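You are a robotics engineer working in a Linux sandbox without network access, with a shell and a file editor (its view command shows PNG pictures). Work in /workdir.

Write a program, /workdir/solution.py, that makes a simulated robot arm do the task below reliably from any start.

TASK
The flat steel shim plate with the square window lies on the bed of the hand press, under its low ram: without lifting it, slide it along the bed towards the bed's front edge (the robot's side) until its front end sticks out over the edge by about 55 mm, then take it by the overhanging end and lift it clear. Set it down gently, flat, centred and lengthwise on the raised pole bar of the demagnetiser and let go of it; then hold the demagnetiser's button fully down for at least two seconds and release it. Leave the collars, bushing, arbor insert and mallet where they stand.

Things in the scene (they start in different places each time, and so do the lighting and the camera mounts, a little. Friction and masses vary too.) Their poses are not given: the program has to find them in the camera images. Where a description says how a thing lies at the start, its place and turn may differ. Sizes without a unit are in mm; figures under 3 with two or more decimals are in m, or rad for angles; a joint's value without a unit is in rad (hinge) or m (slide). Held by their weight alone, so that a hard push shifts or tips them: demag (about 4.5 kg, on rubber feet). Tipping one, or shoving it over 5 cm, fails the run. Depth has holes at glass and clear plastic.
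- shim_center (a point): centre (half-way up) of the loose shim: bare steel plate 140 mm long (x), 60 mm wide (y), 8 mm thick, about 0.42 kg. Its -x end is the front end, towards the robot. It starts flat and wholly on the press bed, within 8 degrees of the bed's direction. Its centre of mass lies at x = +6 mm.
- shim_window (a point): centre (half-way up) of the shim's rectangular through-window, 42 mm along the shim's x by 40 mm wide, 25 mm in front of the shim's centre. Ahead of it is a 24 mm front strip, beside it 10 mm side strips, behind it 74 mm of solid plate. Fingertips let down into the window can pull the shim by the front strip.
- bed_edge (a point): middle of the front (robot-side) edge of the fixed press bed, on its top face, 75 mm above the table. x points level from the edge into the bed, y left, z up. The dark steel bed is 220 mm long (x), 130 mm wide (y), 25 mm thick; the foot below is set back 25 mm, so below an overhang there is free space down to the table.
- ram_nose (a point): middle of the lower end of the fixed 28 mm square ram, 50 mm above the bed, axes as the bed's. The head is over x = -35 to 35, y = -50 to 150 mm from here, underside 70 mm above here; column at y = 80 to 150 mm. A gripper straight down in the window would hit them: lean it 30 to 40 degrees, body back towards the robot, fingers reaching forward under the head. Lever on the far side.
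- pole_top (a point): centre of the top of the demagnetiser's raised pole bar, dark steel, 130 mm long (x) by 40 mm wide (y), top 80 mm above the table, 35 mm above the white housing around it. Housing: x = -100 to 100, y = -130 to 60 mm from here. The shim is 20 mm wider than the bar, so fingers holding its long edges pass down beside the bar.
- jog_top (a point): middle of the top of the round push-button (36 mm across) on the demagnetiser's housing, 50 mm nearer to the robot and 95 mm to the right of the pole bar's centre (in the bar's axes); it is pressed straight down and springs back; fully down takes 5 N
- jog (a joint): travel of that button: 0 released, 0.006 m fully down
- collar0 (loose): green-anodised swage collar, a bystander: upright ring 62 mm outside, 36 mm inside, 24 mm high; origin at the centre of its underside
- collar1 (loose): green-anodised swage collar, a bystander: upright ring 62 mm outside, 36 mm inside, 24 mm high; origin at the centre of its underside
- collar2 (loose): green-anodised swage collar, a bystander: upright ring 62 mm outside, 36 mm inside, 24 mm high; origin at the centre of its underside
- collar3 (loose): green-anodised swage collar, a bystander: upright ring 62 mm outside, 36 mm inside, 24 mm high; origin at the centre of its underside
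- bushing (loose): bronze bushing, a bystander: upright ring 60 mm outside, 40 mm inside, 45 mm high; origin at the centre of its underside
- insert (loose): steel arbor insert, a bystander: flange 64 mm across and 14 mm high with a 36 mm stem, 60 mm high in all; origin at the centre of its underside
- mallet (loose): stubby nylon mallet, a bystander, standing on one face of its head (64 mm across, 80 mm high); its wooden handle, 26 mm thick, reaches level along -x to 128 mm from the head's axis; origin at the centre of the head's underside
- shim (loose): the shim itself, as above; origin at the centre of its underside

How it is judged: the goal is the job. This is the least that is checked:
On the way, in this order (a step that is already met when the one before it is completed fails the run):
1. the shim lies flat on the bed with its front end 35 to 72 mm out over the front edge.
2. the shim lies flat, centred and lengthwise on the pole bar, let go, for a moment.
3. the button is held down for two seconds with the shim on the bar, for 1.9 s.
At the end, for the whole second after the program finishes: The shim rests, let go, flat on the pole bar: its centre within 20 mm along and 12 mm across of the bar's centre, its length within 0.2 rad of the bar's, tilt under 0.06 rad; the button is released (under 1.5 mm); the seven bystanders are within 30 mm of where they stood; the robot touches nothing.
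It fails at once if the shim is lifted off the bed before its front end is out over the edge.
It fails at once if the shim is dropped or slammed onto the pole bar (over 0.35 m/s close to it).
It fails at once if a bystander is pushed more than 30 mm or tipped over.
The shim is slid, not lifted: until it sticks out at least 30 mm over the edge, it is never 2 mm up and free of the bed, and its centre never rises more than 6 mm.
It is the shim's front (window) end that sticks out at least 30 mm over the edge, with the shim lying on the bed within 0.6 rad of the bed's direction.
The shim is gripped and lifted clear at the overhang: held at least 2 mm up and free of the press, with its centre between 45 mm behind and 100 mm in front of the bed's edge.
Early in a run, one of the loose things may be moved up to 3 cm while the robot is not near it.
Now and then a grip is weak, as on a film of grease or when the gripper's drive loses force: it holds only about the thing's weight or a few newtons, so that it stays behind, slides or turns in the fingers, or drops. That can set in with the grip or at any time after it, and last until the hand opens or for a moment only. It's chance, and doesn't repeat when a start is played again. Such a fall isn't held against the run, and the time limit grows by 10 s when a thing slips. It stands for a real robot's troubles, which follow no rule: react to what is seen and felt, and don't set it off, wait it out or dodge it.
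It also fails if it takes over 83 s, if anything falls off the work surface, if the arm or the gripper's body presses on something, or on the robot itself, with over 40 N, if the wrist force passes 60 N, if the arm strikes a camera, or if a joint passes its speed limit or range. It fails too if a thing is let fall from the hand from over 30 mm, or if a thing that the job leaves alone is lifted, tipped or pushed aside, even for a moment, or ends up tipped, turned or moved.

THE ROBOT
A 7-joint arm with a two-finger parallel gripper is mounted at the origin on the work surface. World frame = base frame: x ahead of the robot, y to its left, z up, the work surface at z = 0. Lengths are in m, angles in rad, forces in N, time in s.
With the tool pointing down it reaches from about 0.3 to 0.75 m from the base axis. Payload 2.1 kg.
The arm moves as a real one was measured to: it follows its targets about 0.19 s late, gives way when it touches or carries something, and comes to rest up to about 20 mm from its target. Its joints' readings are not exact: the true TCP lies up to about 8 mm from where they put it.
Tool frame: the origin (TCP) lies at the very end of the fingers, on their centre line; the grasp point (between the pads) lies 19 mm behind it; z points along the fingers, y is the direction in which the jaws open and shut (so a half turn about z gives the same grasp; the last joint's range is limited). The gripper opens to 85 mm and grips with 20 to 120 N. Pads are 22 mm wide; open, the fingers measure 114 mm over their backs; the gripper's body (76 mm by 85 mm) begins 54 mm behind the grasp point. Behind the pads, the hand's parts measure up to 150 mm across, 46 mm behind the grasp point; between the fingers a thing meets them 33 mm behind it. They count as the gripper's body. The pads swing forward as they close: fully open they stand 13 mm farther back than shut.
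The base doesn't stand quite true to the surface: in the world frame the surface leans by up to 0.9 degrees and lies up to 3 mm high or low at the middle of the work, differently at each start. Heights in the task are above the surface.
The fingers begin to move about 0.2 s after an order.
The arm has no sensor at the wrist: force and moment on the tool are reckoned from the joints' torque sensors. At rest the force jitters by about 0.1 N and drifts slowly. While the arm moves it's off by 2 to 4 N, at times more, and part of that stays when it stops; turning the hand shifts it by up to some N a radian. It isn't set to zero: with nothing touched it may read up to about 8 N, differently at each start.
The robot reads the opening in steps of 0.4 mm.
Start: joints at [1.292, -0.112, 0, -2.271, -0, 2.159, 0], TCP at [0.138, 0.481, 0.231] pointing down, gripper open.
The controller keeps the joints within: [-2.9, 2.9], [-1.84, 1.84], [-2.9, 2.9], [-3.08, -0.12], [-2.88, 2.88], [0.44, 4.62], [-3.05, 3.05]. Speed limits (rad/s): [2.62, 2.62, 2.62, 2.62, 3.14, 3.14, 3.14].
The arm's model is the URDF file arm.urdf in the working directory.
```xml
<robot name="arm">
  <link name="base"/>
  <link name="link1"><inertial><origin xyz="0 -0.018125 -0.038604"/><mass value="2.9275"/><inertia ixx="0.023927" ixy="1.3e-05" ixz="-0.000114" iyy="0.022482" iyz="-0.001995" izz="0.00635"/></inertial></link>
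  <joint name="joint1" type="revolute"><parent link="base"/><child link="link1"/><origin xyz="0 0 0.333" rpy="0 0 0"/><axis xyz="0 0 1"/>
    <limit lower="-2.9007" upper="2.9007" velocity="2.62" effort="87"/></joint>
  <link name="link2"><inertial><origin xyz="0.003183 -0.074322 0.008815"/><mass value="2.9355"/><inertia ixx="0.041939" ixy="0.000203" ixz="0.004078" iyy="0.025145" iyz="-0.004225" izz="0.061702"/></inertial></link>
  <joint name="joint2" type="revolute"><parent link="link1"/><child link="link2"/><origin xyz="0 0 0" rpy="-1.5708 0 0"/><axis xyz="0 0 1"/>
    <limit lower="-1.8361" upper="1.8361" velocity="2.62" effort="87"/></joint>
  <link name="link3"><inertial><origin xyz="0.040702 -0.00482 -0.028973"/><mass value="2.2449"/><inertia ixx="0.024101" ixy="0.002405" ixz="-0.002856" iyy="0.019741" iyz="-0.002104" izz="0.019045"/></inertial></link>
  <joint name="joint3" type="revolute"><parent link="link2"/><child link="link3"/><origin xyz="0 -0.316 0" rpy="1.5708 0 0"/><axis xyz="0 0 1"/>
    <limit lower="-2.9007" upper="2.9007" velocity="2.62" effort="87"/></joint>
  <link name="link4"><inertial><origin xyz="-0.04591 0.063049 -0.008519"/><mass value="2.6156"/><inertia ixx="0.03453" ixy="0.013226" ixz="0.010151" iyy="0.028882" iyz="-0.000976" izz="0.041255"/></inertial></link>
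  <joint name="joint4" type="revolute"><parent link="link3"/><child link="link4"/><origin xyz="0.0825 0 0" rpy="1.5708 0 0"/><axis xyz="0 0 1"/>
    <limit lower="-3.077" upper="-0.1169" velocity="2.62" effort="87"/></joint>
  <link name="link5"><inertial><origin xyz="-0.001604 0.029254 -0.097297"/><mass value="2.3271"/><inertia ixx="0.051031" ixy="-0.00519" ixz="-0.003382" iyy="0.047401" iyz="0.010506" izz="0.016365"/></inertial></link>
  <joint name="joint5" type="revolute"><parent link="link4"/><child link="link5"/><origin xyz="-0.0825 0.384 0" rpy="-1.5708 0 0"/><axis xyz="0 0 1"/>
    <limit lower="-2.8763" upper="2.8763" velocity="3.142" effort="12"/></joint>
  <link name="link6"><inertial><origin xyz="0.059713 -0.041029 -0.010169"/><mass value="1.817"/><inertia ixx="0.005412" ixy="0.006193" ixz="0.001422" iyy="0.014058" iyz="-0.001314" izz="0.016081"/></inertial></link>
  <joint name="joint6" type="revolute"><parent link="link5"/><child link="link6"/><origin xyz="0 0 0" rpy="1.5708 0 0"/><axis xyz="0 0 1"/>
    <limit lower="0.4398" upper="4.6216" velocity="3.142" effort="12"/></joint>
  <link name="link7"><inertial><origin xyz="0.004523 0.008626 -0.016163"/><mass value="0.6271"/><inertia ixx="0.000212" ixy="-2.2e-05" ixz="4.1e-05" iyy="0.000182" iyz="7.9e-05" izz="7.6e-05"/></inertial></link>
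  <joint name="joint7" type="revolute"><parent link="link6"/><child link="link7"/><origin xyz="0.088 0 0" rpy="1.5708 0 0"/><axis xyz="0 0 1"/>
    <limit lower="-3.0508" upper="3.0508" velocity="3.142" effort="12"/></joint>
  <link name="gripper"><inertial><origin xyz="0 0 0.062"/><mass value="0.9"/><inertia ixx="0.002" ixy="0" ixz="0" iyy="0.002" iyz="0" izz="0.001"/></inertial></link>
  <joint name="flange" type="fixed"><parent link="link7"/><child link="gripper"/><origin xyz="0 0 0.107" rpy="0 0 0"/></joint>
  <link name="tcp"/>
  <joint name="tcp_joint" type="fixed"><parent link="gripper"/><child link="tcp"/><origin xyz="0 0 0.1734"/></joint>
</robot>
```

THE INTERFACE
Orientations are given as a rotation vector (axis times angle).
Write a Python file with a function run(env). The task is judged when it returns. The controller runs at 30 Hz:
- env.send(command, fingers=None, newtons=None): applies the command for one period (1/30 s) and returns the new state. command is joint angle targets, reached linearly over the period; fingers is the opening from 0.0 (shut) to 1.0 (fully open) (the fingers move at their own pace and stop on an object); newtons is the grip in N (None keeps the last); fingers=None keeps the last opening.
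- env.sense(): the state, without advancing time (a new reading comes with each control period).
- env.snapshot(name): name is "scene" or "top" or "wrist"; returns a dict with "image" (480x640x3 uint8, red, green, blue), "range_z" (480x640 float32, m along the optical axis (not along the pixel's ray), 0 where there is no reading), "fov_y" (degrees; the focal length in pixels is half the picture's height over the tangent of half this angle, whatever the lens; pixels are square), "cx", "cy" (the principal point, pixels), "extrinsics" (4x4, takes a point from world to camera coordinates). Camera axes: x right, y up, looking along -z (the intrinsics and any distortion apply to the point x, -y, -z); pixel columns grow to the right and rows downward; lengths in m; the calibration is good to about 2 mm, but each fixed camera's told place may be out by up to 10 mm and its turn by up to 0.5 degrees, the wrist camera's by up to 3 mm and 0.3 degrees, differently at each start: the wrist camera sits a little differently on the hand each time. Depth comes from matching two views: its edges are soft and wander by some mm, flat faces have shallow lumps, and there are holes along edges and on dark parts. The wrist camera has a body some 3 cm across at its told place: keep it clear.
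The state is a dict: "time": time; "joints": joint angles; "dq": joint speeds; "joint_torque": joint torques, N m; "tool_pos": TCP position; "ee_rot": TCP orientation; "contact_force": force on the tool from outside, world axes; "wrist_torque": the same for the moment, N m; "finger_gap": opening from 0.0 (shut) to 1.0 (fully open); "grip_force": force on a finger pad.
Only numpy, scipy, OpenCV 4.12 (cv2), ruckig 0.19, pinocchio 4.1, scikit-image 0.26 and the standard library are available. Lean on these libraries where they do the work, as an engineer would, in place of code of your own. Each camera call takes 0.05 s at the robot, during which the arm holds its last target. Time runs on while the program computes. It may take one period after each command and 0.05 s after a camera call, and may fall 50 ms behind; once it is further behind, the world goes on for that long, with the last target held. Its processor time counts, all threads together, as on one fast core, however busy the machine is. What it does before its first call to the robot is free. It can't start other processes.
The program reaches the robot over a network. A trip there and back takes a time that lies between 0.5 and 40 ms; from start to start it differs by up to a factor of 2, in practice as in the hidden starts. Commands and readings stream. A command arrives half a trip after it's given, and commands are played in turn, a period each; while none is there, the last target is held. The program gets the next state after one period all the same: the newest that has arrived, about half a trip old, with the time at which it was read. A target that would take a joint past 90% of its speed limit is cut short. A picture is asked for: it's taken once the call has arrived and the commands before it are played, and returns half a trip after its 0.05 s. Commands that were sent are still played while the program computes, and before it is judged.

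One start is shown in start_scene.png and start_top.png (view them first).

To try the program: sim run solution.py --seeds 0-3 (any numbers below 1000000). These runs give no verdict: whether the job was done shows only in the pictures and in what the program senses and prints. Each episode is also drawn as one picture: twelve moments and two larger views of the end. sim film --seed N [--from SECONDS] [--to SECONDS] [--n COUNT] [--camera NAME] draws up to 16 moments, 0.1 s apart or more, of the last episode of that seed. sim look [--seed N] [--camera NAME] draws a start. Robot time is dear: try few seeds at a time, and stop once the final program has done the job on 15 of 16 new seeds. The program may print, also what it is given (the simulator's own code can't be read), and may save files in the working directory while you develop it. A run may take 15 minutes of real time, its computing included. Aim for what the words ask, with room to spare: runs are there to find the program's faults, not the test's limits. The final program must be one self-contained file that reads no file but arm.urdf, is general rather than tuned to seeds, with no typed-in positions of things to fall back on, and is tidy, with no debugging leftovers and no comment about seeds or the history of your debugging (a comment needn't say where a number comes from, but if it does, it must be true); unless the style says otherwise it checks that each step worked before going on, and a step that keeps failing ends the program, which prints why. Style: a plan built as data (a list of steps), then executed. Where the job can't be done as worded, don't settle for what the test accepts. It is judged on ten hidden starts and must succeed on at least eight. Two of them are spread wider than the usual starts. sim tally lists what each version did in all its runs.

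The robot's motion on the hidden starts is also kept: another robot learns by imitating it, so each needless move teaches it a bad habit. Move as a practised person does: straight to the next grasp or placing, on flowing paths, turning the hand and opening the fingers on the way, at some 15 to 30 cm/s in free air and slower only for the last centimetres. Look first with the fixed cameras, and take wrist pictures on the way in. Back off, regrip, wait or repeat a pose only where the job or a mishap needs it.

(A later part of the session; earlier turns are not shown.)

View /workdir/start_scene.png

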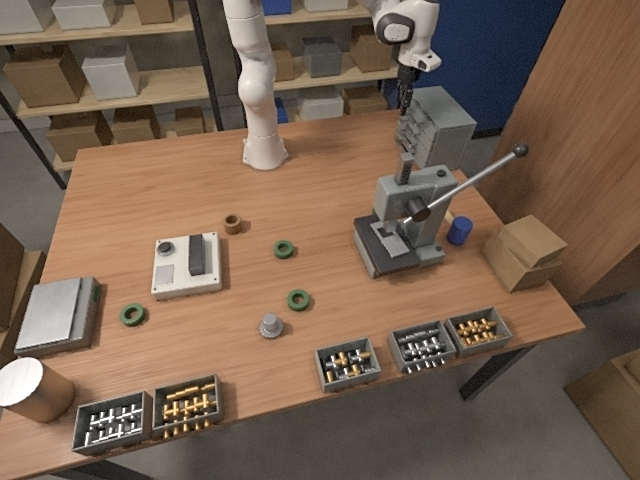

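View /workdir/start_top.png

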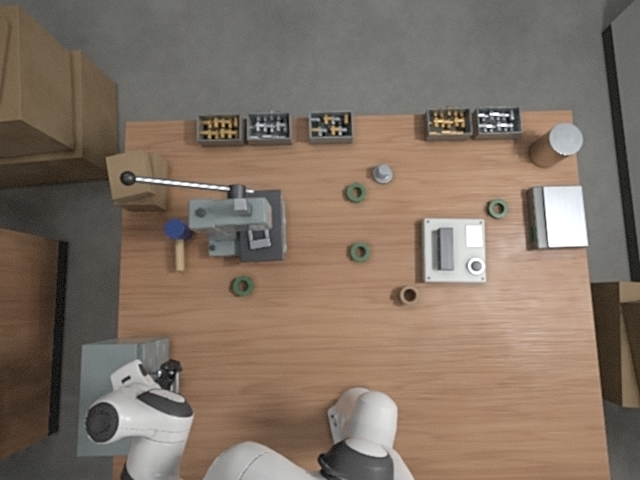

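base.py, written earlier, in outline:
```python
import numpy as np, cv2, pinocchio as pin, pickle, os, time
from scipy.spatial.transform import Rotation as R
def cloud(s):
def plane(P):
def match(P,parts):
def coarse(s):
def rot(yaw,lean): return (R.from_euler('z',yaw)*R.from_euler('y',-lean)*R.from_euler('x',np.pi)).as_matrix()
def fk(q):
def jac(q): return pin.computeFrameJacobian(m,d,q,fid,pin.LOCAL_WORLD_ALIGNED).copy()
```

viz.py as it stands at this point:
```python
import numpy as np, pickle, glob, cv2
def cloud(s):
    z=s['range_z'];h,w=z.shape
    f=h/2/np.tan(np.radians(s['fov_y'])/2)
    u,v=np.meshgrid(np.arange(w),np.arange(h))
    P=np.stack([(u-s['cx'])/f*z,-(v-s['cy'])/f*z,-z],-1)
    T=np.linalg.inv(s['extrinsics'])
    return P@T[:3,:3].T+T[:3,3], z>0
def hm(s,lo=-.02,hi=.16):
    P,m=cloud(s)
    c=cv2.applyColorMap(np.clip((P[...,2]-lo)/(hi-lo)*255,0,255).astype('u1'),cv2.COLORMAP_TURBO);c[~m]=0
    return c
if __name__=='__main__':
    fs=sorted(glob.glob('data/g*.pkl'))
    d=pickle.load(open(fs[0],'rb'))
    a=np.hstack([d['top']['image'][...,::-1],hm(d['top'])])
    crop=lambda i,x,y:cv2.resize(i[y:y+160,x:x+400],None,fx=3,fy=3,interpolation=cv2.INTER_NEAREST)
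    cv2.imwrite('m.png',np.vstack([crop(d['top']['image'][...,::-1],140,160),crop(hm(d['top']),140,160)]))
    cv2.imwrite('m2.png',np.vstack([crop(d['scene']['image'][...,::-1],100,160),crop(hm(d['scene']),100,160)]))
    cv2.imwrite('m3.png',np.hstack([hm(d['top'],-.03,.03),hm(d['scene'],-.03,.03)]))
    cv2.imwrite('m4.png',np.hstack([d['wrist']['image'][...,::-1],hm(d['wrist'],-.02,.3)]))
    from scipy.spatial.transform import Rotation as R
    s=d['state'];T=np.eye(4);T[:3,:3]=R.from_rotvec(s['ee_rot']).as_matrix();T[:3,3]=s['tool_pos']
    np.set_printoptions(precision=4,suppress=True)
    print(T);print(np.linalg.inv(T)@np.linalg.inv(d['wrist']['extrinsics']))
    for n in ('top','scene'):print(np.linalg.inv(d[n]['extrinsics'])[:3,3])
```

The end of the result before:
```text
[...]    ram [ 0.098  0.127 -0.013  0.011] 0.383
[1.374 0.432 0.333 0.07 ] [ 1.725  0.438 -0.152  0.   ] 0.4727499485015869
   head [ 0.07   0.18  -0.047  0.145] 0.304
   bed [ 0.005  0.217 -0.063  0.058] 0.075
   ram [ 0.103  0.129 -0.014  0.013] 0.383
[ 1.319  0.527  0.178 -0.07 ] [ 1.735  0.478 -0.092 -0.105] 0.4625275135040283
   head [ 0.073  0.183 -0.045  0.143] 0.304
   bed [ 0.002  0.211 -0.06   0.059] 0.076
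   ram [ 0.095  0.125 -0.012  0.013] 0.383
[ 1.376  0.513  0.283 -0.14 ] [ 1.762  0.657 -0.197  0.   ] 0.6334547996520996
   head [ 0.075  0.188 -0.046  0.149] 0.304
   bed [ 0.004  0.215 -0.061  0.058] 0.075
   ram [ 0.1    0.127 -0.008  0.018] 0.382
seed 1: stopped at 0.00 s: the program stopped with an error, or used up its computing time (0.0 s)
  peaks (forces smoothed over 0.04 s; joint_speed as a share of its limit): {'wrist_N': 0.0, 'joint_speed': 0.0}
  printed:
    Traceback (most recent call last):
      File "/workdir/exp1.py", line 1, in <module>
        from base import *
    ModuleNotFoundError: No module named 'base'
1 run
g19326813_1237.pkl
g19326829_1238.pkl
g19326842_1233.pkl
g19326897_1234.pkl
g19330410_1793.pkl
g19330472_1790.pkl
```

```bash
cd /workdir; (cat base.py; tail -n +2 exp1.py) > e1.py; sim run e1.py --seeds 1; ls data
```

```text
seed 1: ran (36.46 s, 0.48 s of it while the program computed)
  peaks (forces smoothed over 0.04 s; joint_speed as a share of its limit): {'wrist_N': 18.74, 'joint_speed': 0.47}
seed 1 drawn, picture: /workdir/pics/film_8_1.png
1 run
e1_2191.pkl
g19326813_1237.pkl
g19326829_1238.pkl
g19326842_1233.pkl
g19326897_1234.pkl
g19330410_1793.pkl
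g19330472_1790.pkl
```

```bash
cd /workdir; python -c "import matplotlib; print(matplotlib.__version__)"; cat > t4.py <<'E'
from base import *
from viz import hm
log,pics,a,b,c=pickle.load(open('data/e1_2191.pkl','rb'))
ims=[p[1]['image'][...,::-1] for p in pics[1:]]
print(len(ims))
while len(ims)%3: ims.append(ims[0]*0)
cv2.imwrite('m.png',np.vstack([np.hstack(ims[i:i+3]) for i in range(0,9,3)]))
cv2.imwrite('m2.png',np.vstack([np.hstack(ims[i:i+3]) for i in range(9,len(ims),3)]))
E
python t4.py
```

View /workdir/pics/film_8_1.png

View /workdir/m.png

View /workdir/m2.png

```text
13
Traceback (most recent call last):
  File "<string>", line 1, in <module>
    import matplotlib; print(matplotlib.__version__)
    ^^^^^^^^^^^^^^^^^
ModuleNotFoundError: No module named 'matplotlib'
```

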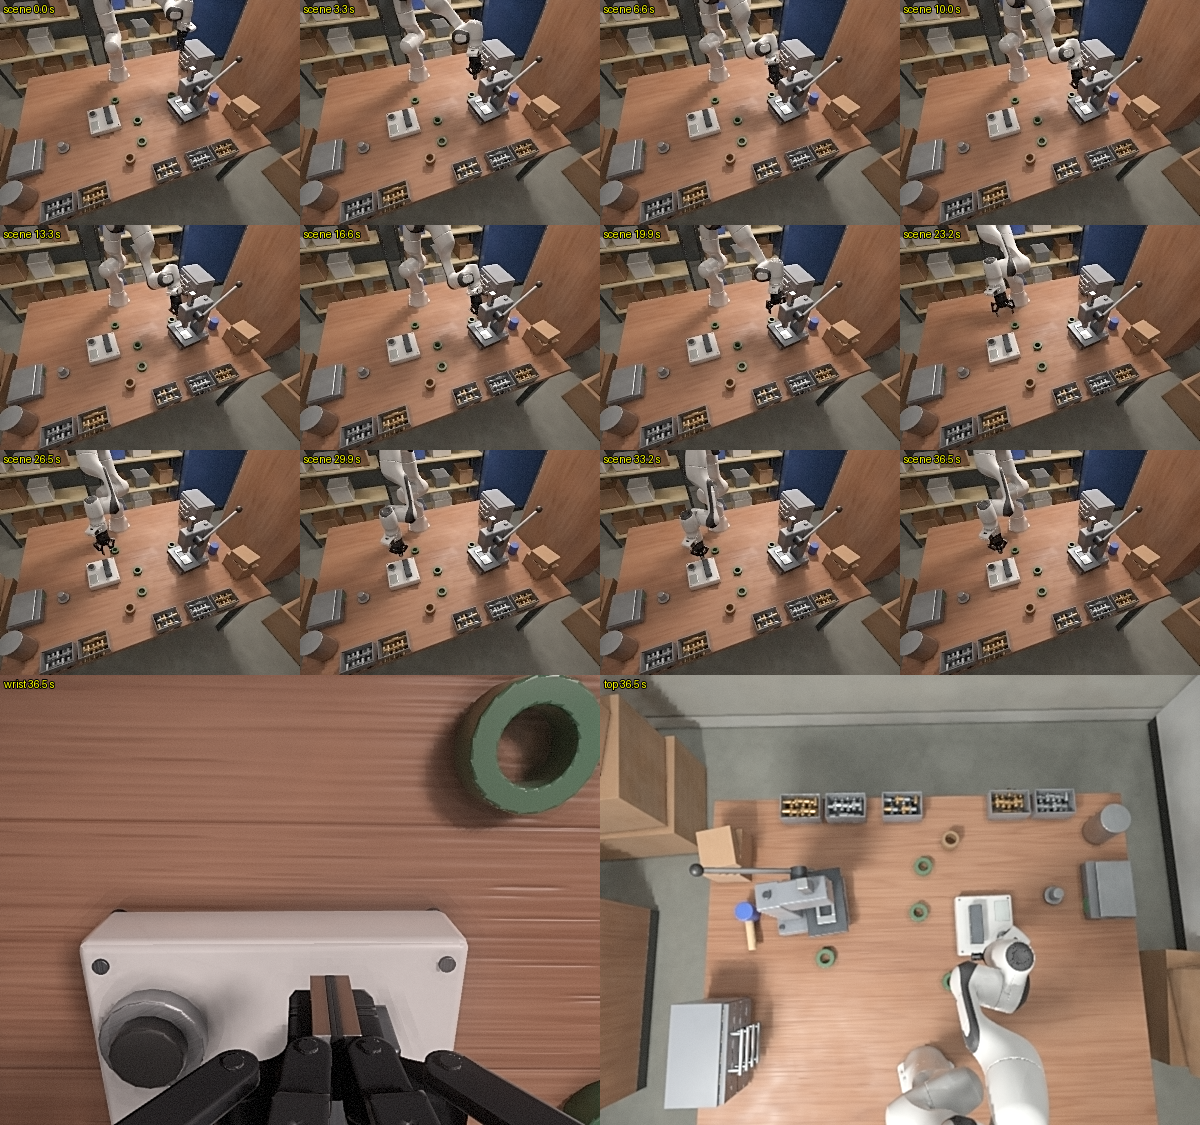

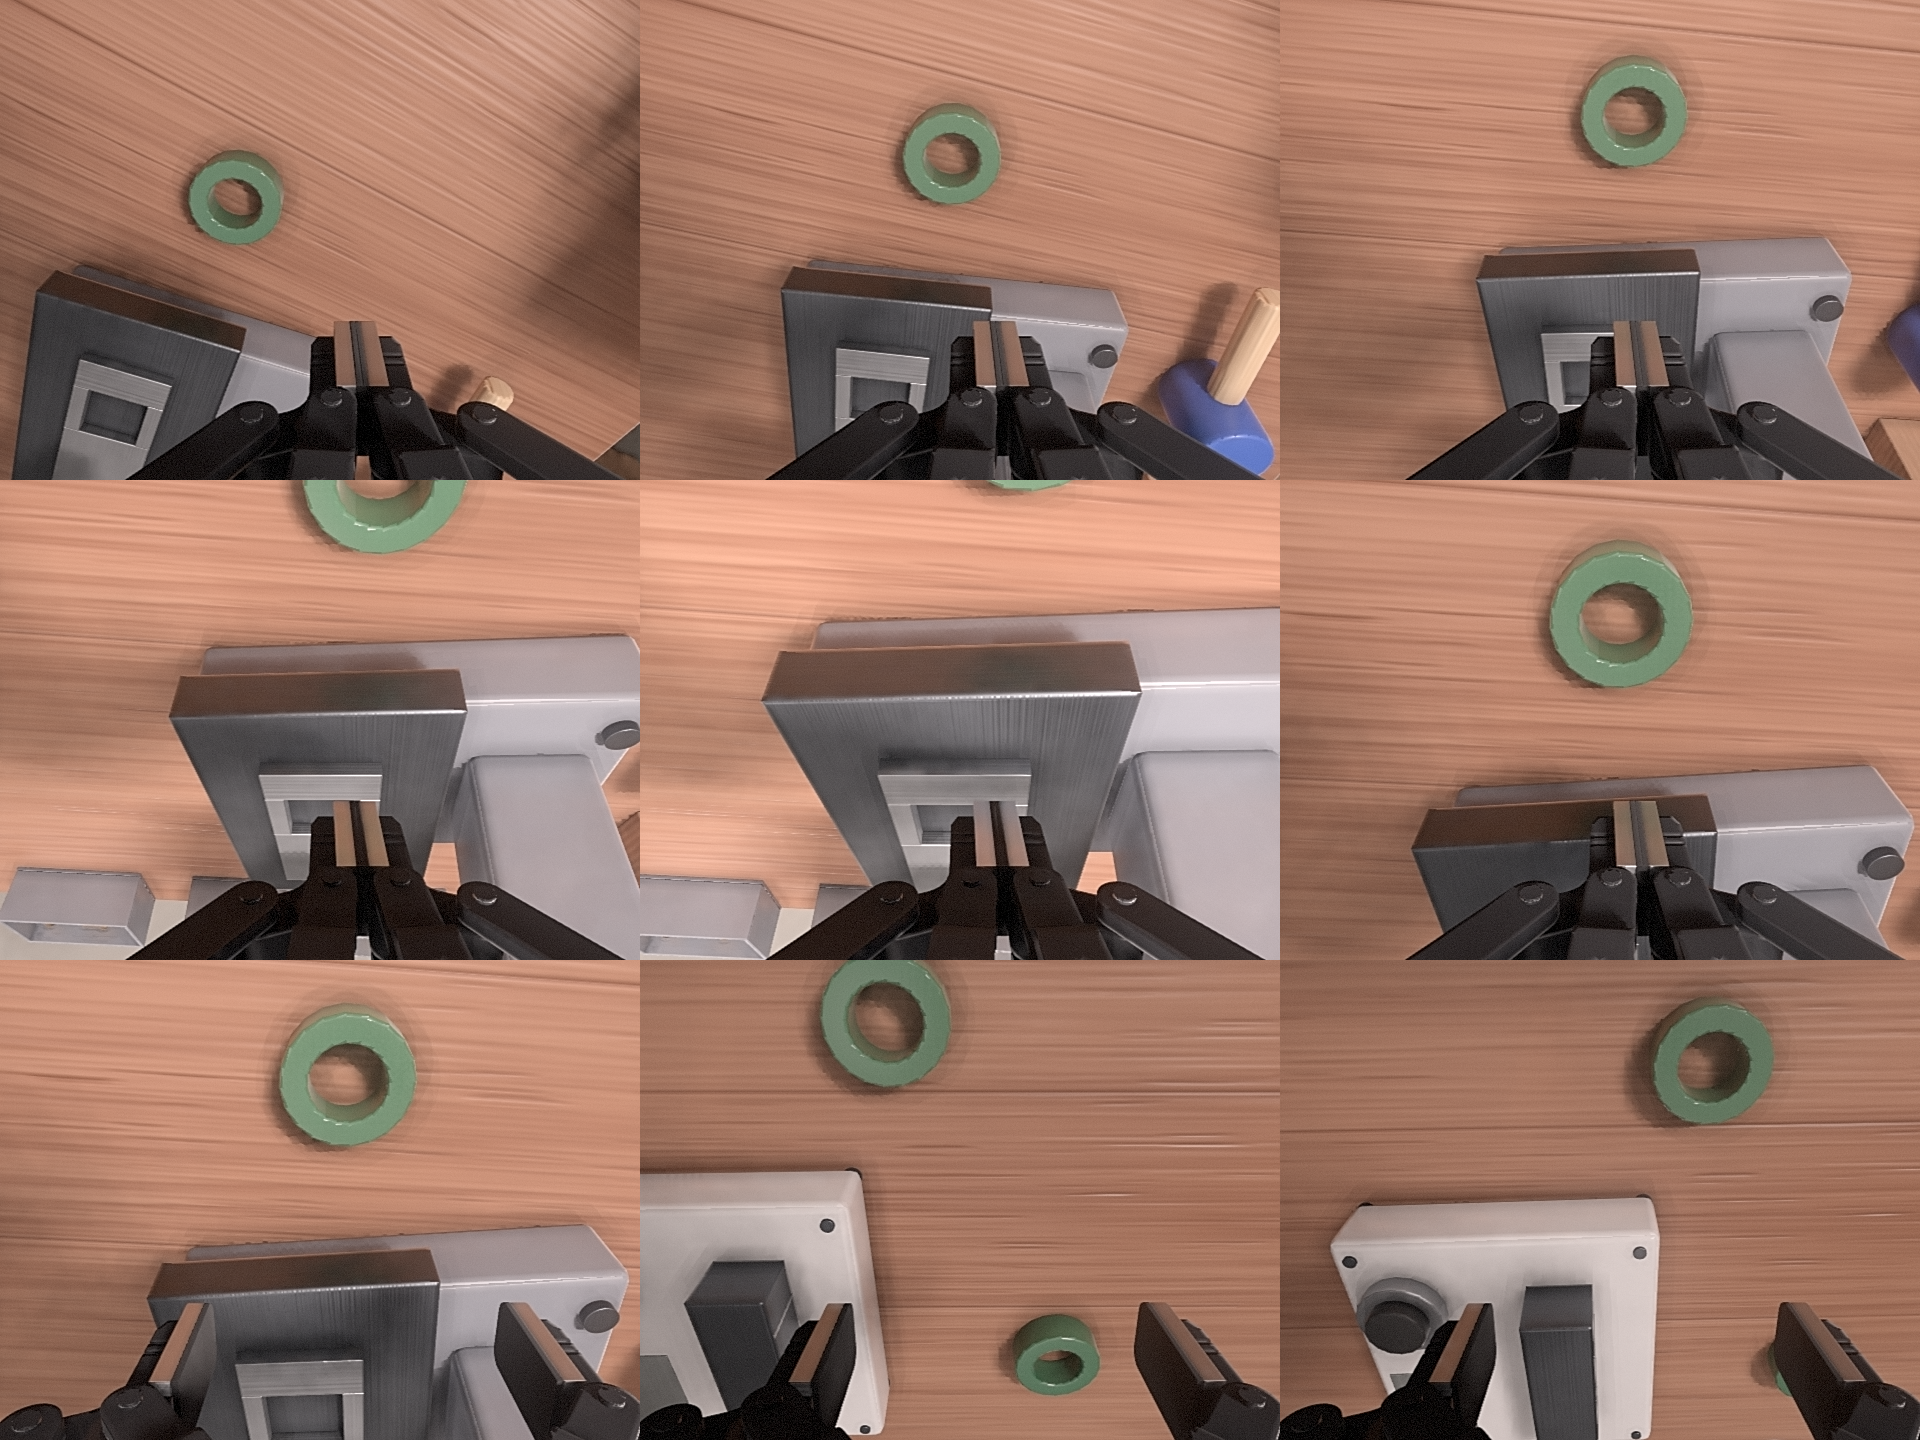

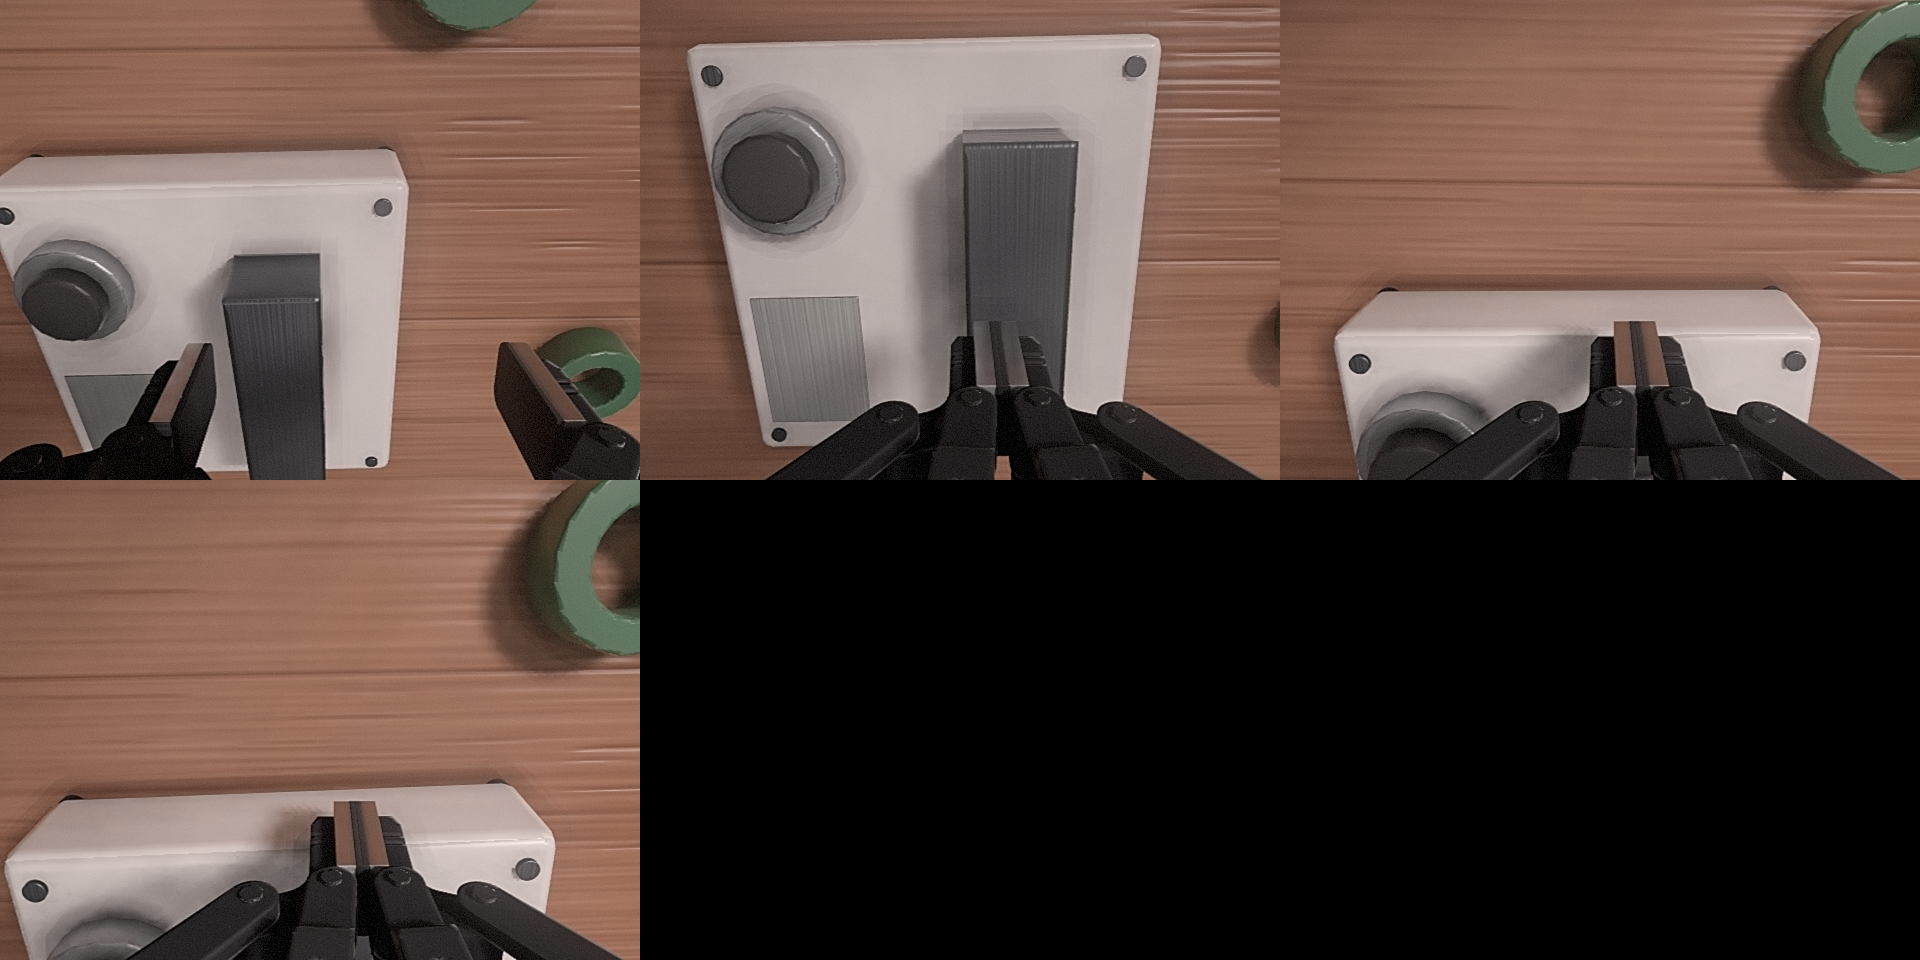

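```bash
cd /workdir; cat > plot.py <<'E'
import numpy as np, cv2
COL=[(0,0,220),(0,150,0),(220,0,0),(0,160,200),(200,0,200),(160,160,0),(0,0,0)]
def plot(t,panels,fn,W=1700,H=190,marks=()):
    out=[]
    for name,Y in panels:
        Y=np.asarray(Y,float);Y=Y.reshape(len(t),-1)
        im=np.full((H,W,3),255,'u1');lo,hi=np.nanmin(Y),np.nanmax(Y);hi+=1e-9
        X=lambda v:(60+(np.asarray(v)-t[0])/(t[-1]-t[0])*(W-70)).astype(int)
        Yp=lambda v:(H-12-(np.asarray(v)-lo)/(hi-lo)*(H-24)).astype(int)
        st=10**np.floor(np.log10((hi-lo)/2));st*=(1 if (hi-lo)/st<8 else 2 if (hi-lo)/st<14 else 5)
        for v in np.arange(np.ceil(lo/st)*st,hi,st):
            cv2.line(im,(60,int(Yp(v))),(W,int(Yp(v))),(215,215,215));cv2.putText(im,f'{v:.4g}' if abs(v)>1e-9 else '0',(2,int(Yp(v))+4),0,.4,(0,0,0))
        for v in np.arange(np.ceil(t[0]),t[-1]):
            cv2.line(im,(int(X(v)),0),(int(X(v)),H),(225,225,225));cv2.putText(im,f'{v:.0f}',(int(X(v)),H-2),0,.35,(0,0,0))
        for v,s in marks:
            if t[0]<=v<=t[-1]: cv2.line(im,(int(X(v)),0),(int(X(v)),H),(120,120,255));cv2.putText(im,s[:14],(int(X(v)),28),0,.35,(0,0,200))
        for k in range(Y.shape[1]):cv2.polylines(im,[np.c_[X(t),Yp(np.nan_to_num(Y[:,k]))].astype('i4')],False,COL[k%7],1,cv2.LINE_AA)
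        cv2.putText(im,name,(65,14),0,.5,(0,0,0));im[-1]=0;out.append(im)
    cv2.imwrite(fn,np.vstack(out))
E
cat > t5.py <<'E'
from base import *
from plot import plot
from viz import hm
log,pics,a,b,c=pickle.load(open('data/e1_2191.pkl','rb'))
t=np.array([s['time'] for _,s in log]);qc=np.array([q for q,_ in log]);q=np.array([s['joints'] for _,s in log]);dq=np.array([s['dq'] for _,s in log])
pc=np.array([fk(x)[:3,3] for x in qc]);p=np.array([s['tool_pos'] for _,s in log]);F=np.array([s['contact_force'] for _,s in log])
qd=np.array([np.interp(t-.19,t,qc[:,j]) for j in range(7)]).T;pd=np.array([fk(x)[:3,3] for x in qd])
plot(t,[('q',qc),('e1-4 mrad',1e3*(qd-q)[:,:4]),('e5-7',1e3*(qd-q)[:,4:]),('dq1-4',dq[:,:4]),('ep mm',1e3*(pd-p)),('z',np.c_[pc[:,2],p[:,2]]),('F',F),('gap',[s['finger_gap'] for _,s in log])],'m.png')
cv2.imwrite('m2.png',np.vstack([np.hstack([hm(pics[i][1],.055,.095) for i in r]) for r in ((2,4,5),(7,9,10))]))
print(np.diff(t)[45:65])
for n,s,st in pics[1:]:
    T=fk(st['joints']);print(st['time'],(np.linalg.inv(T)@np.linalg.inv(s['extrinsics']))[:3,3],s.keys())
E
python t5.py
```

View /workdir/m.png

View /workdir/m2.png

```text
[0.0334 0.0333 0.0333 0.0334 0.1083 0.0333 0.0334 0.0333 0.0333 0.0334
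 0.0333 0.0333 0.0334 0.0333 0.1083 0.0334 0.0333 0.0333 0.0334 0.0333]
2.2917 [-0.08690634  0.00686591 -0.14494911] dict_keys(['image', 'range_z', 'fov_y', 'cx', 'cy', 'extrinsics'])
2.7 [-0.08660743  0.00981206 -0.14509611] dict_keys(['image', 'range_z', 'fov_y', 'cx', 'cy', 'extrinsics'])
3.95 [-0.083987    0.01144602 -0.14270536] dict_keys(['image', 'range_z', 'fov_y', 'cx', 'cy', 'extrinsics'])
5.8917 [-0.08398828  0.01144238 -0.14270615] dict_keys(['image', 'range_z', 'fov_y', 'cx', 'cy', 'extrinsics'])
7.8333 [-0.08399026  0.01144338 -0.14270494] dict_keys(['image', 'range_z', 'fov_y', 'cx', 'cy', 'extrinsics'])
18.9167 [-0.08398966  0.01144378 -0.14270524] dict_keys(['image', 'range_z', 'fov_y', 'cx', 'cy', 'extrinsics'])
20.6667 [-0.08398598  0.01144383 -0.14270617] dict_keys(['image', 'range_z', 'fov_y', 'cx', 'cy', 'extrinsics'])
22.575 [-0.08031559 -0.00227381 -0.14082473] dict_keys(['image', 'range_z', 'fov_y', 'cx', 'cy', 'extrinsics'])
23.9833 [-0.08399124  0.01144398 -0.14270608] dict_keys(['image', 'range_z', 'fov_y', 'cx', 'cy', 'extrinsics'])
25.9333 [-0.08399013  0.01144329 -0.14270636] dict_keys(['image', 'range_z', 'fov_y', 'cx', 'cy', 'extrinsics'])
27.875 [-0.08398798  0.01144408 -0.14270791] dict_keys(['image', 'range_z', 'fov_y', 'cx', 'cy', 'extrinsics'])
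30.1167 [-0.08399073  0.01144479 -0.14270692] dict_keys(['image', 'range_z', 'fov_y', 'cx', 'cy', 'extrinsics'])
32.9667 [-0.08398896  0.01144406 -0.14270783] dict_keys(['image', 'range_z', 'fov_y', 'cx', 'cy', 'extrinsics'])
```

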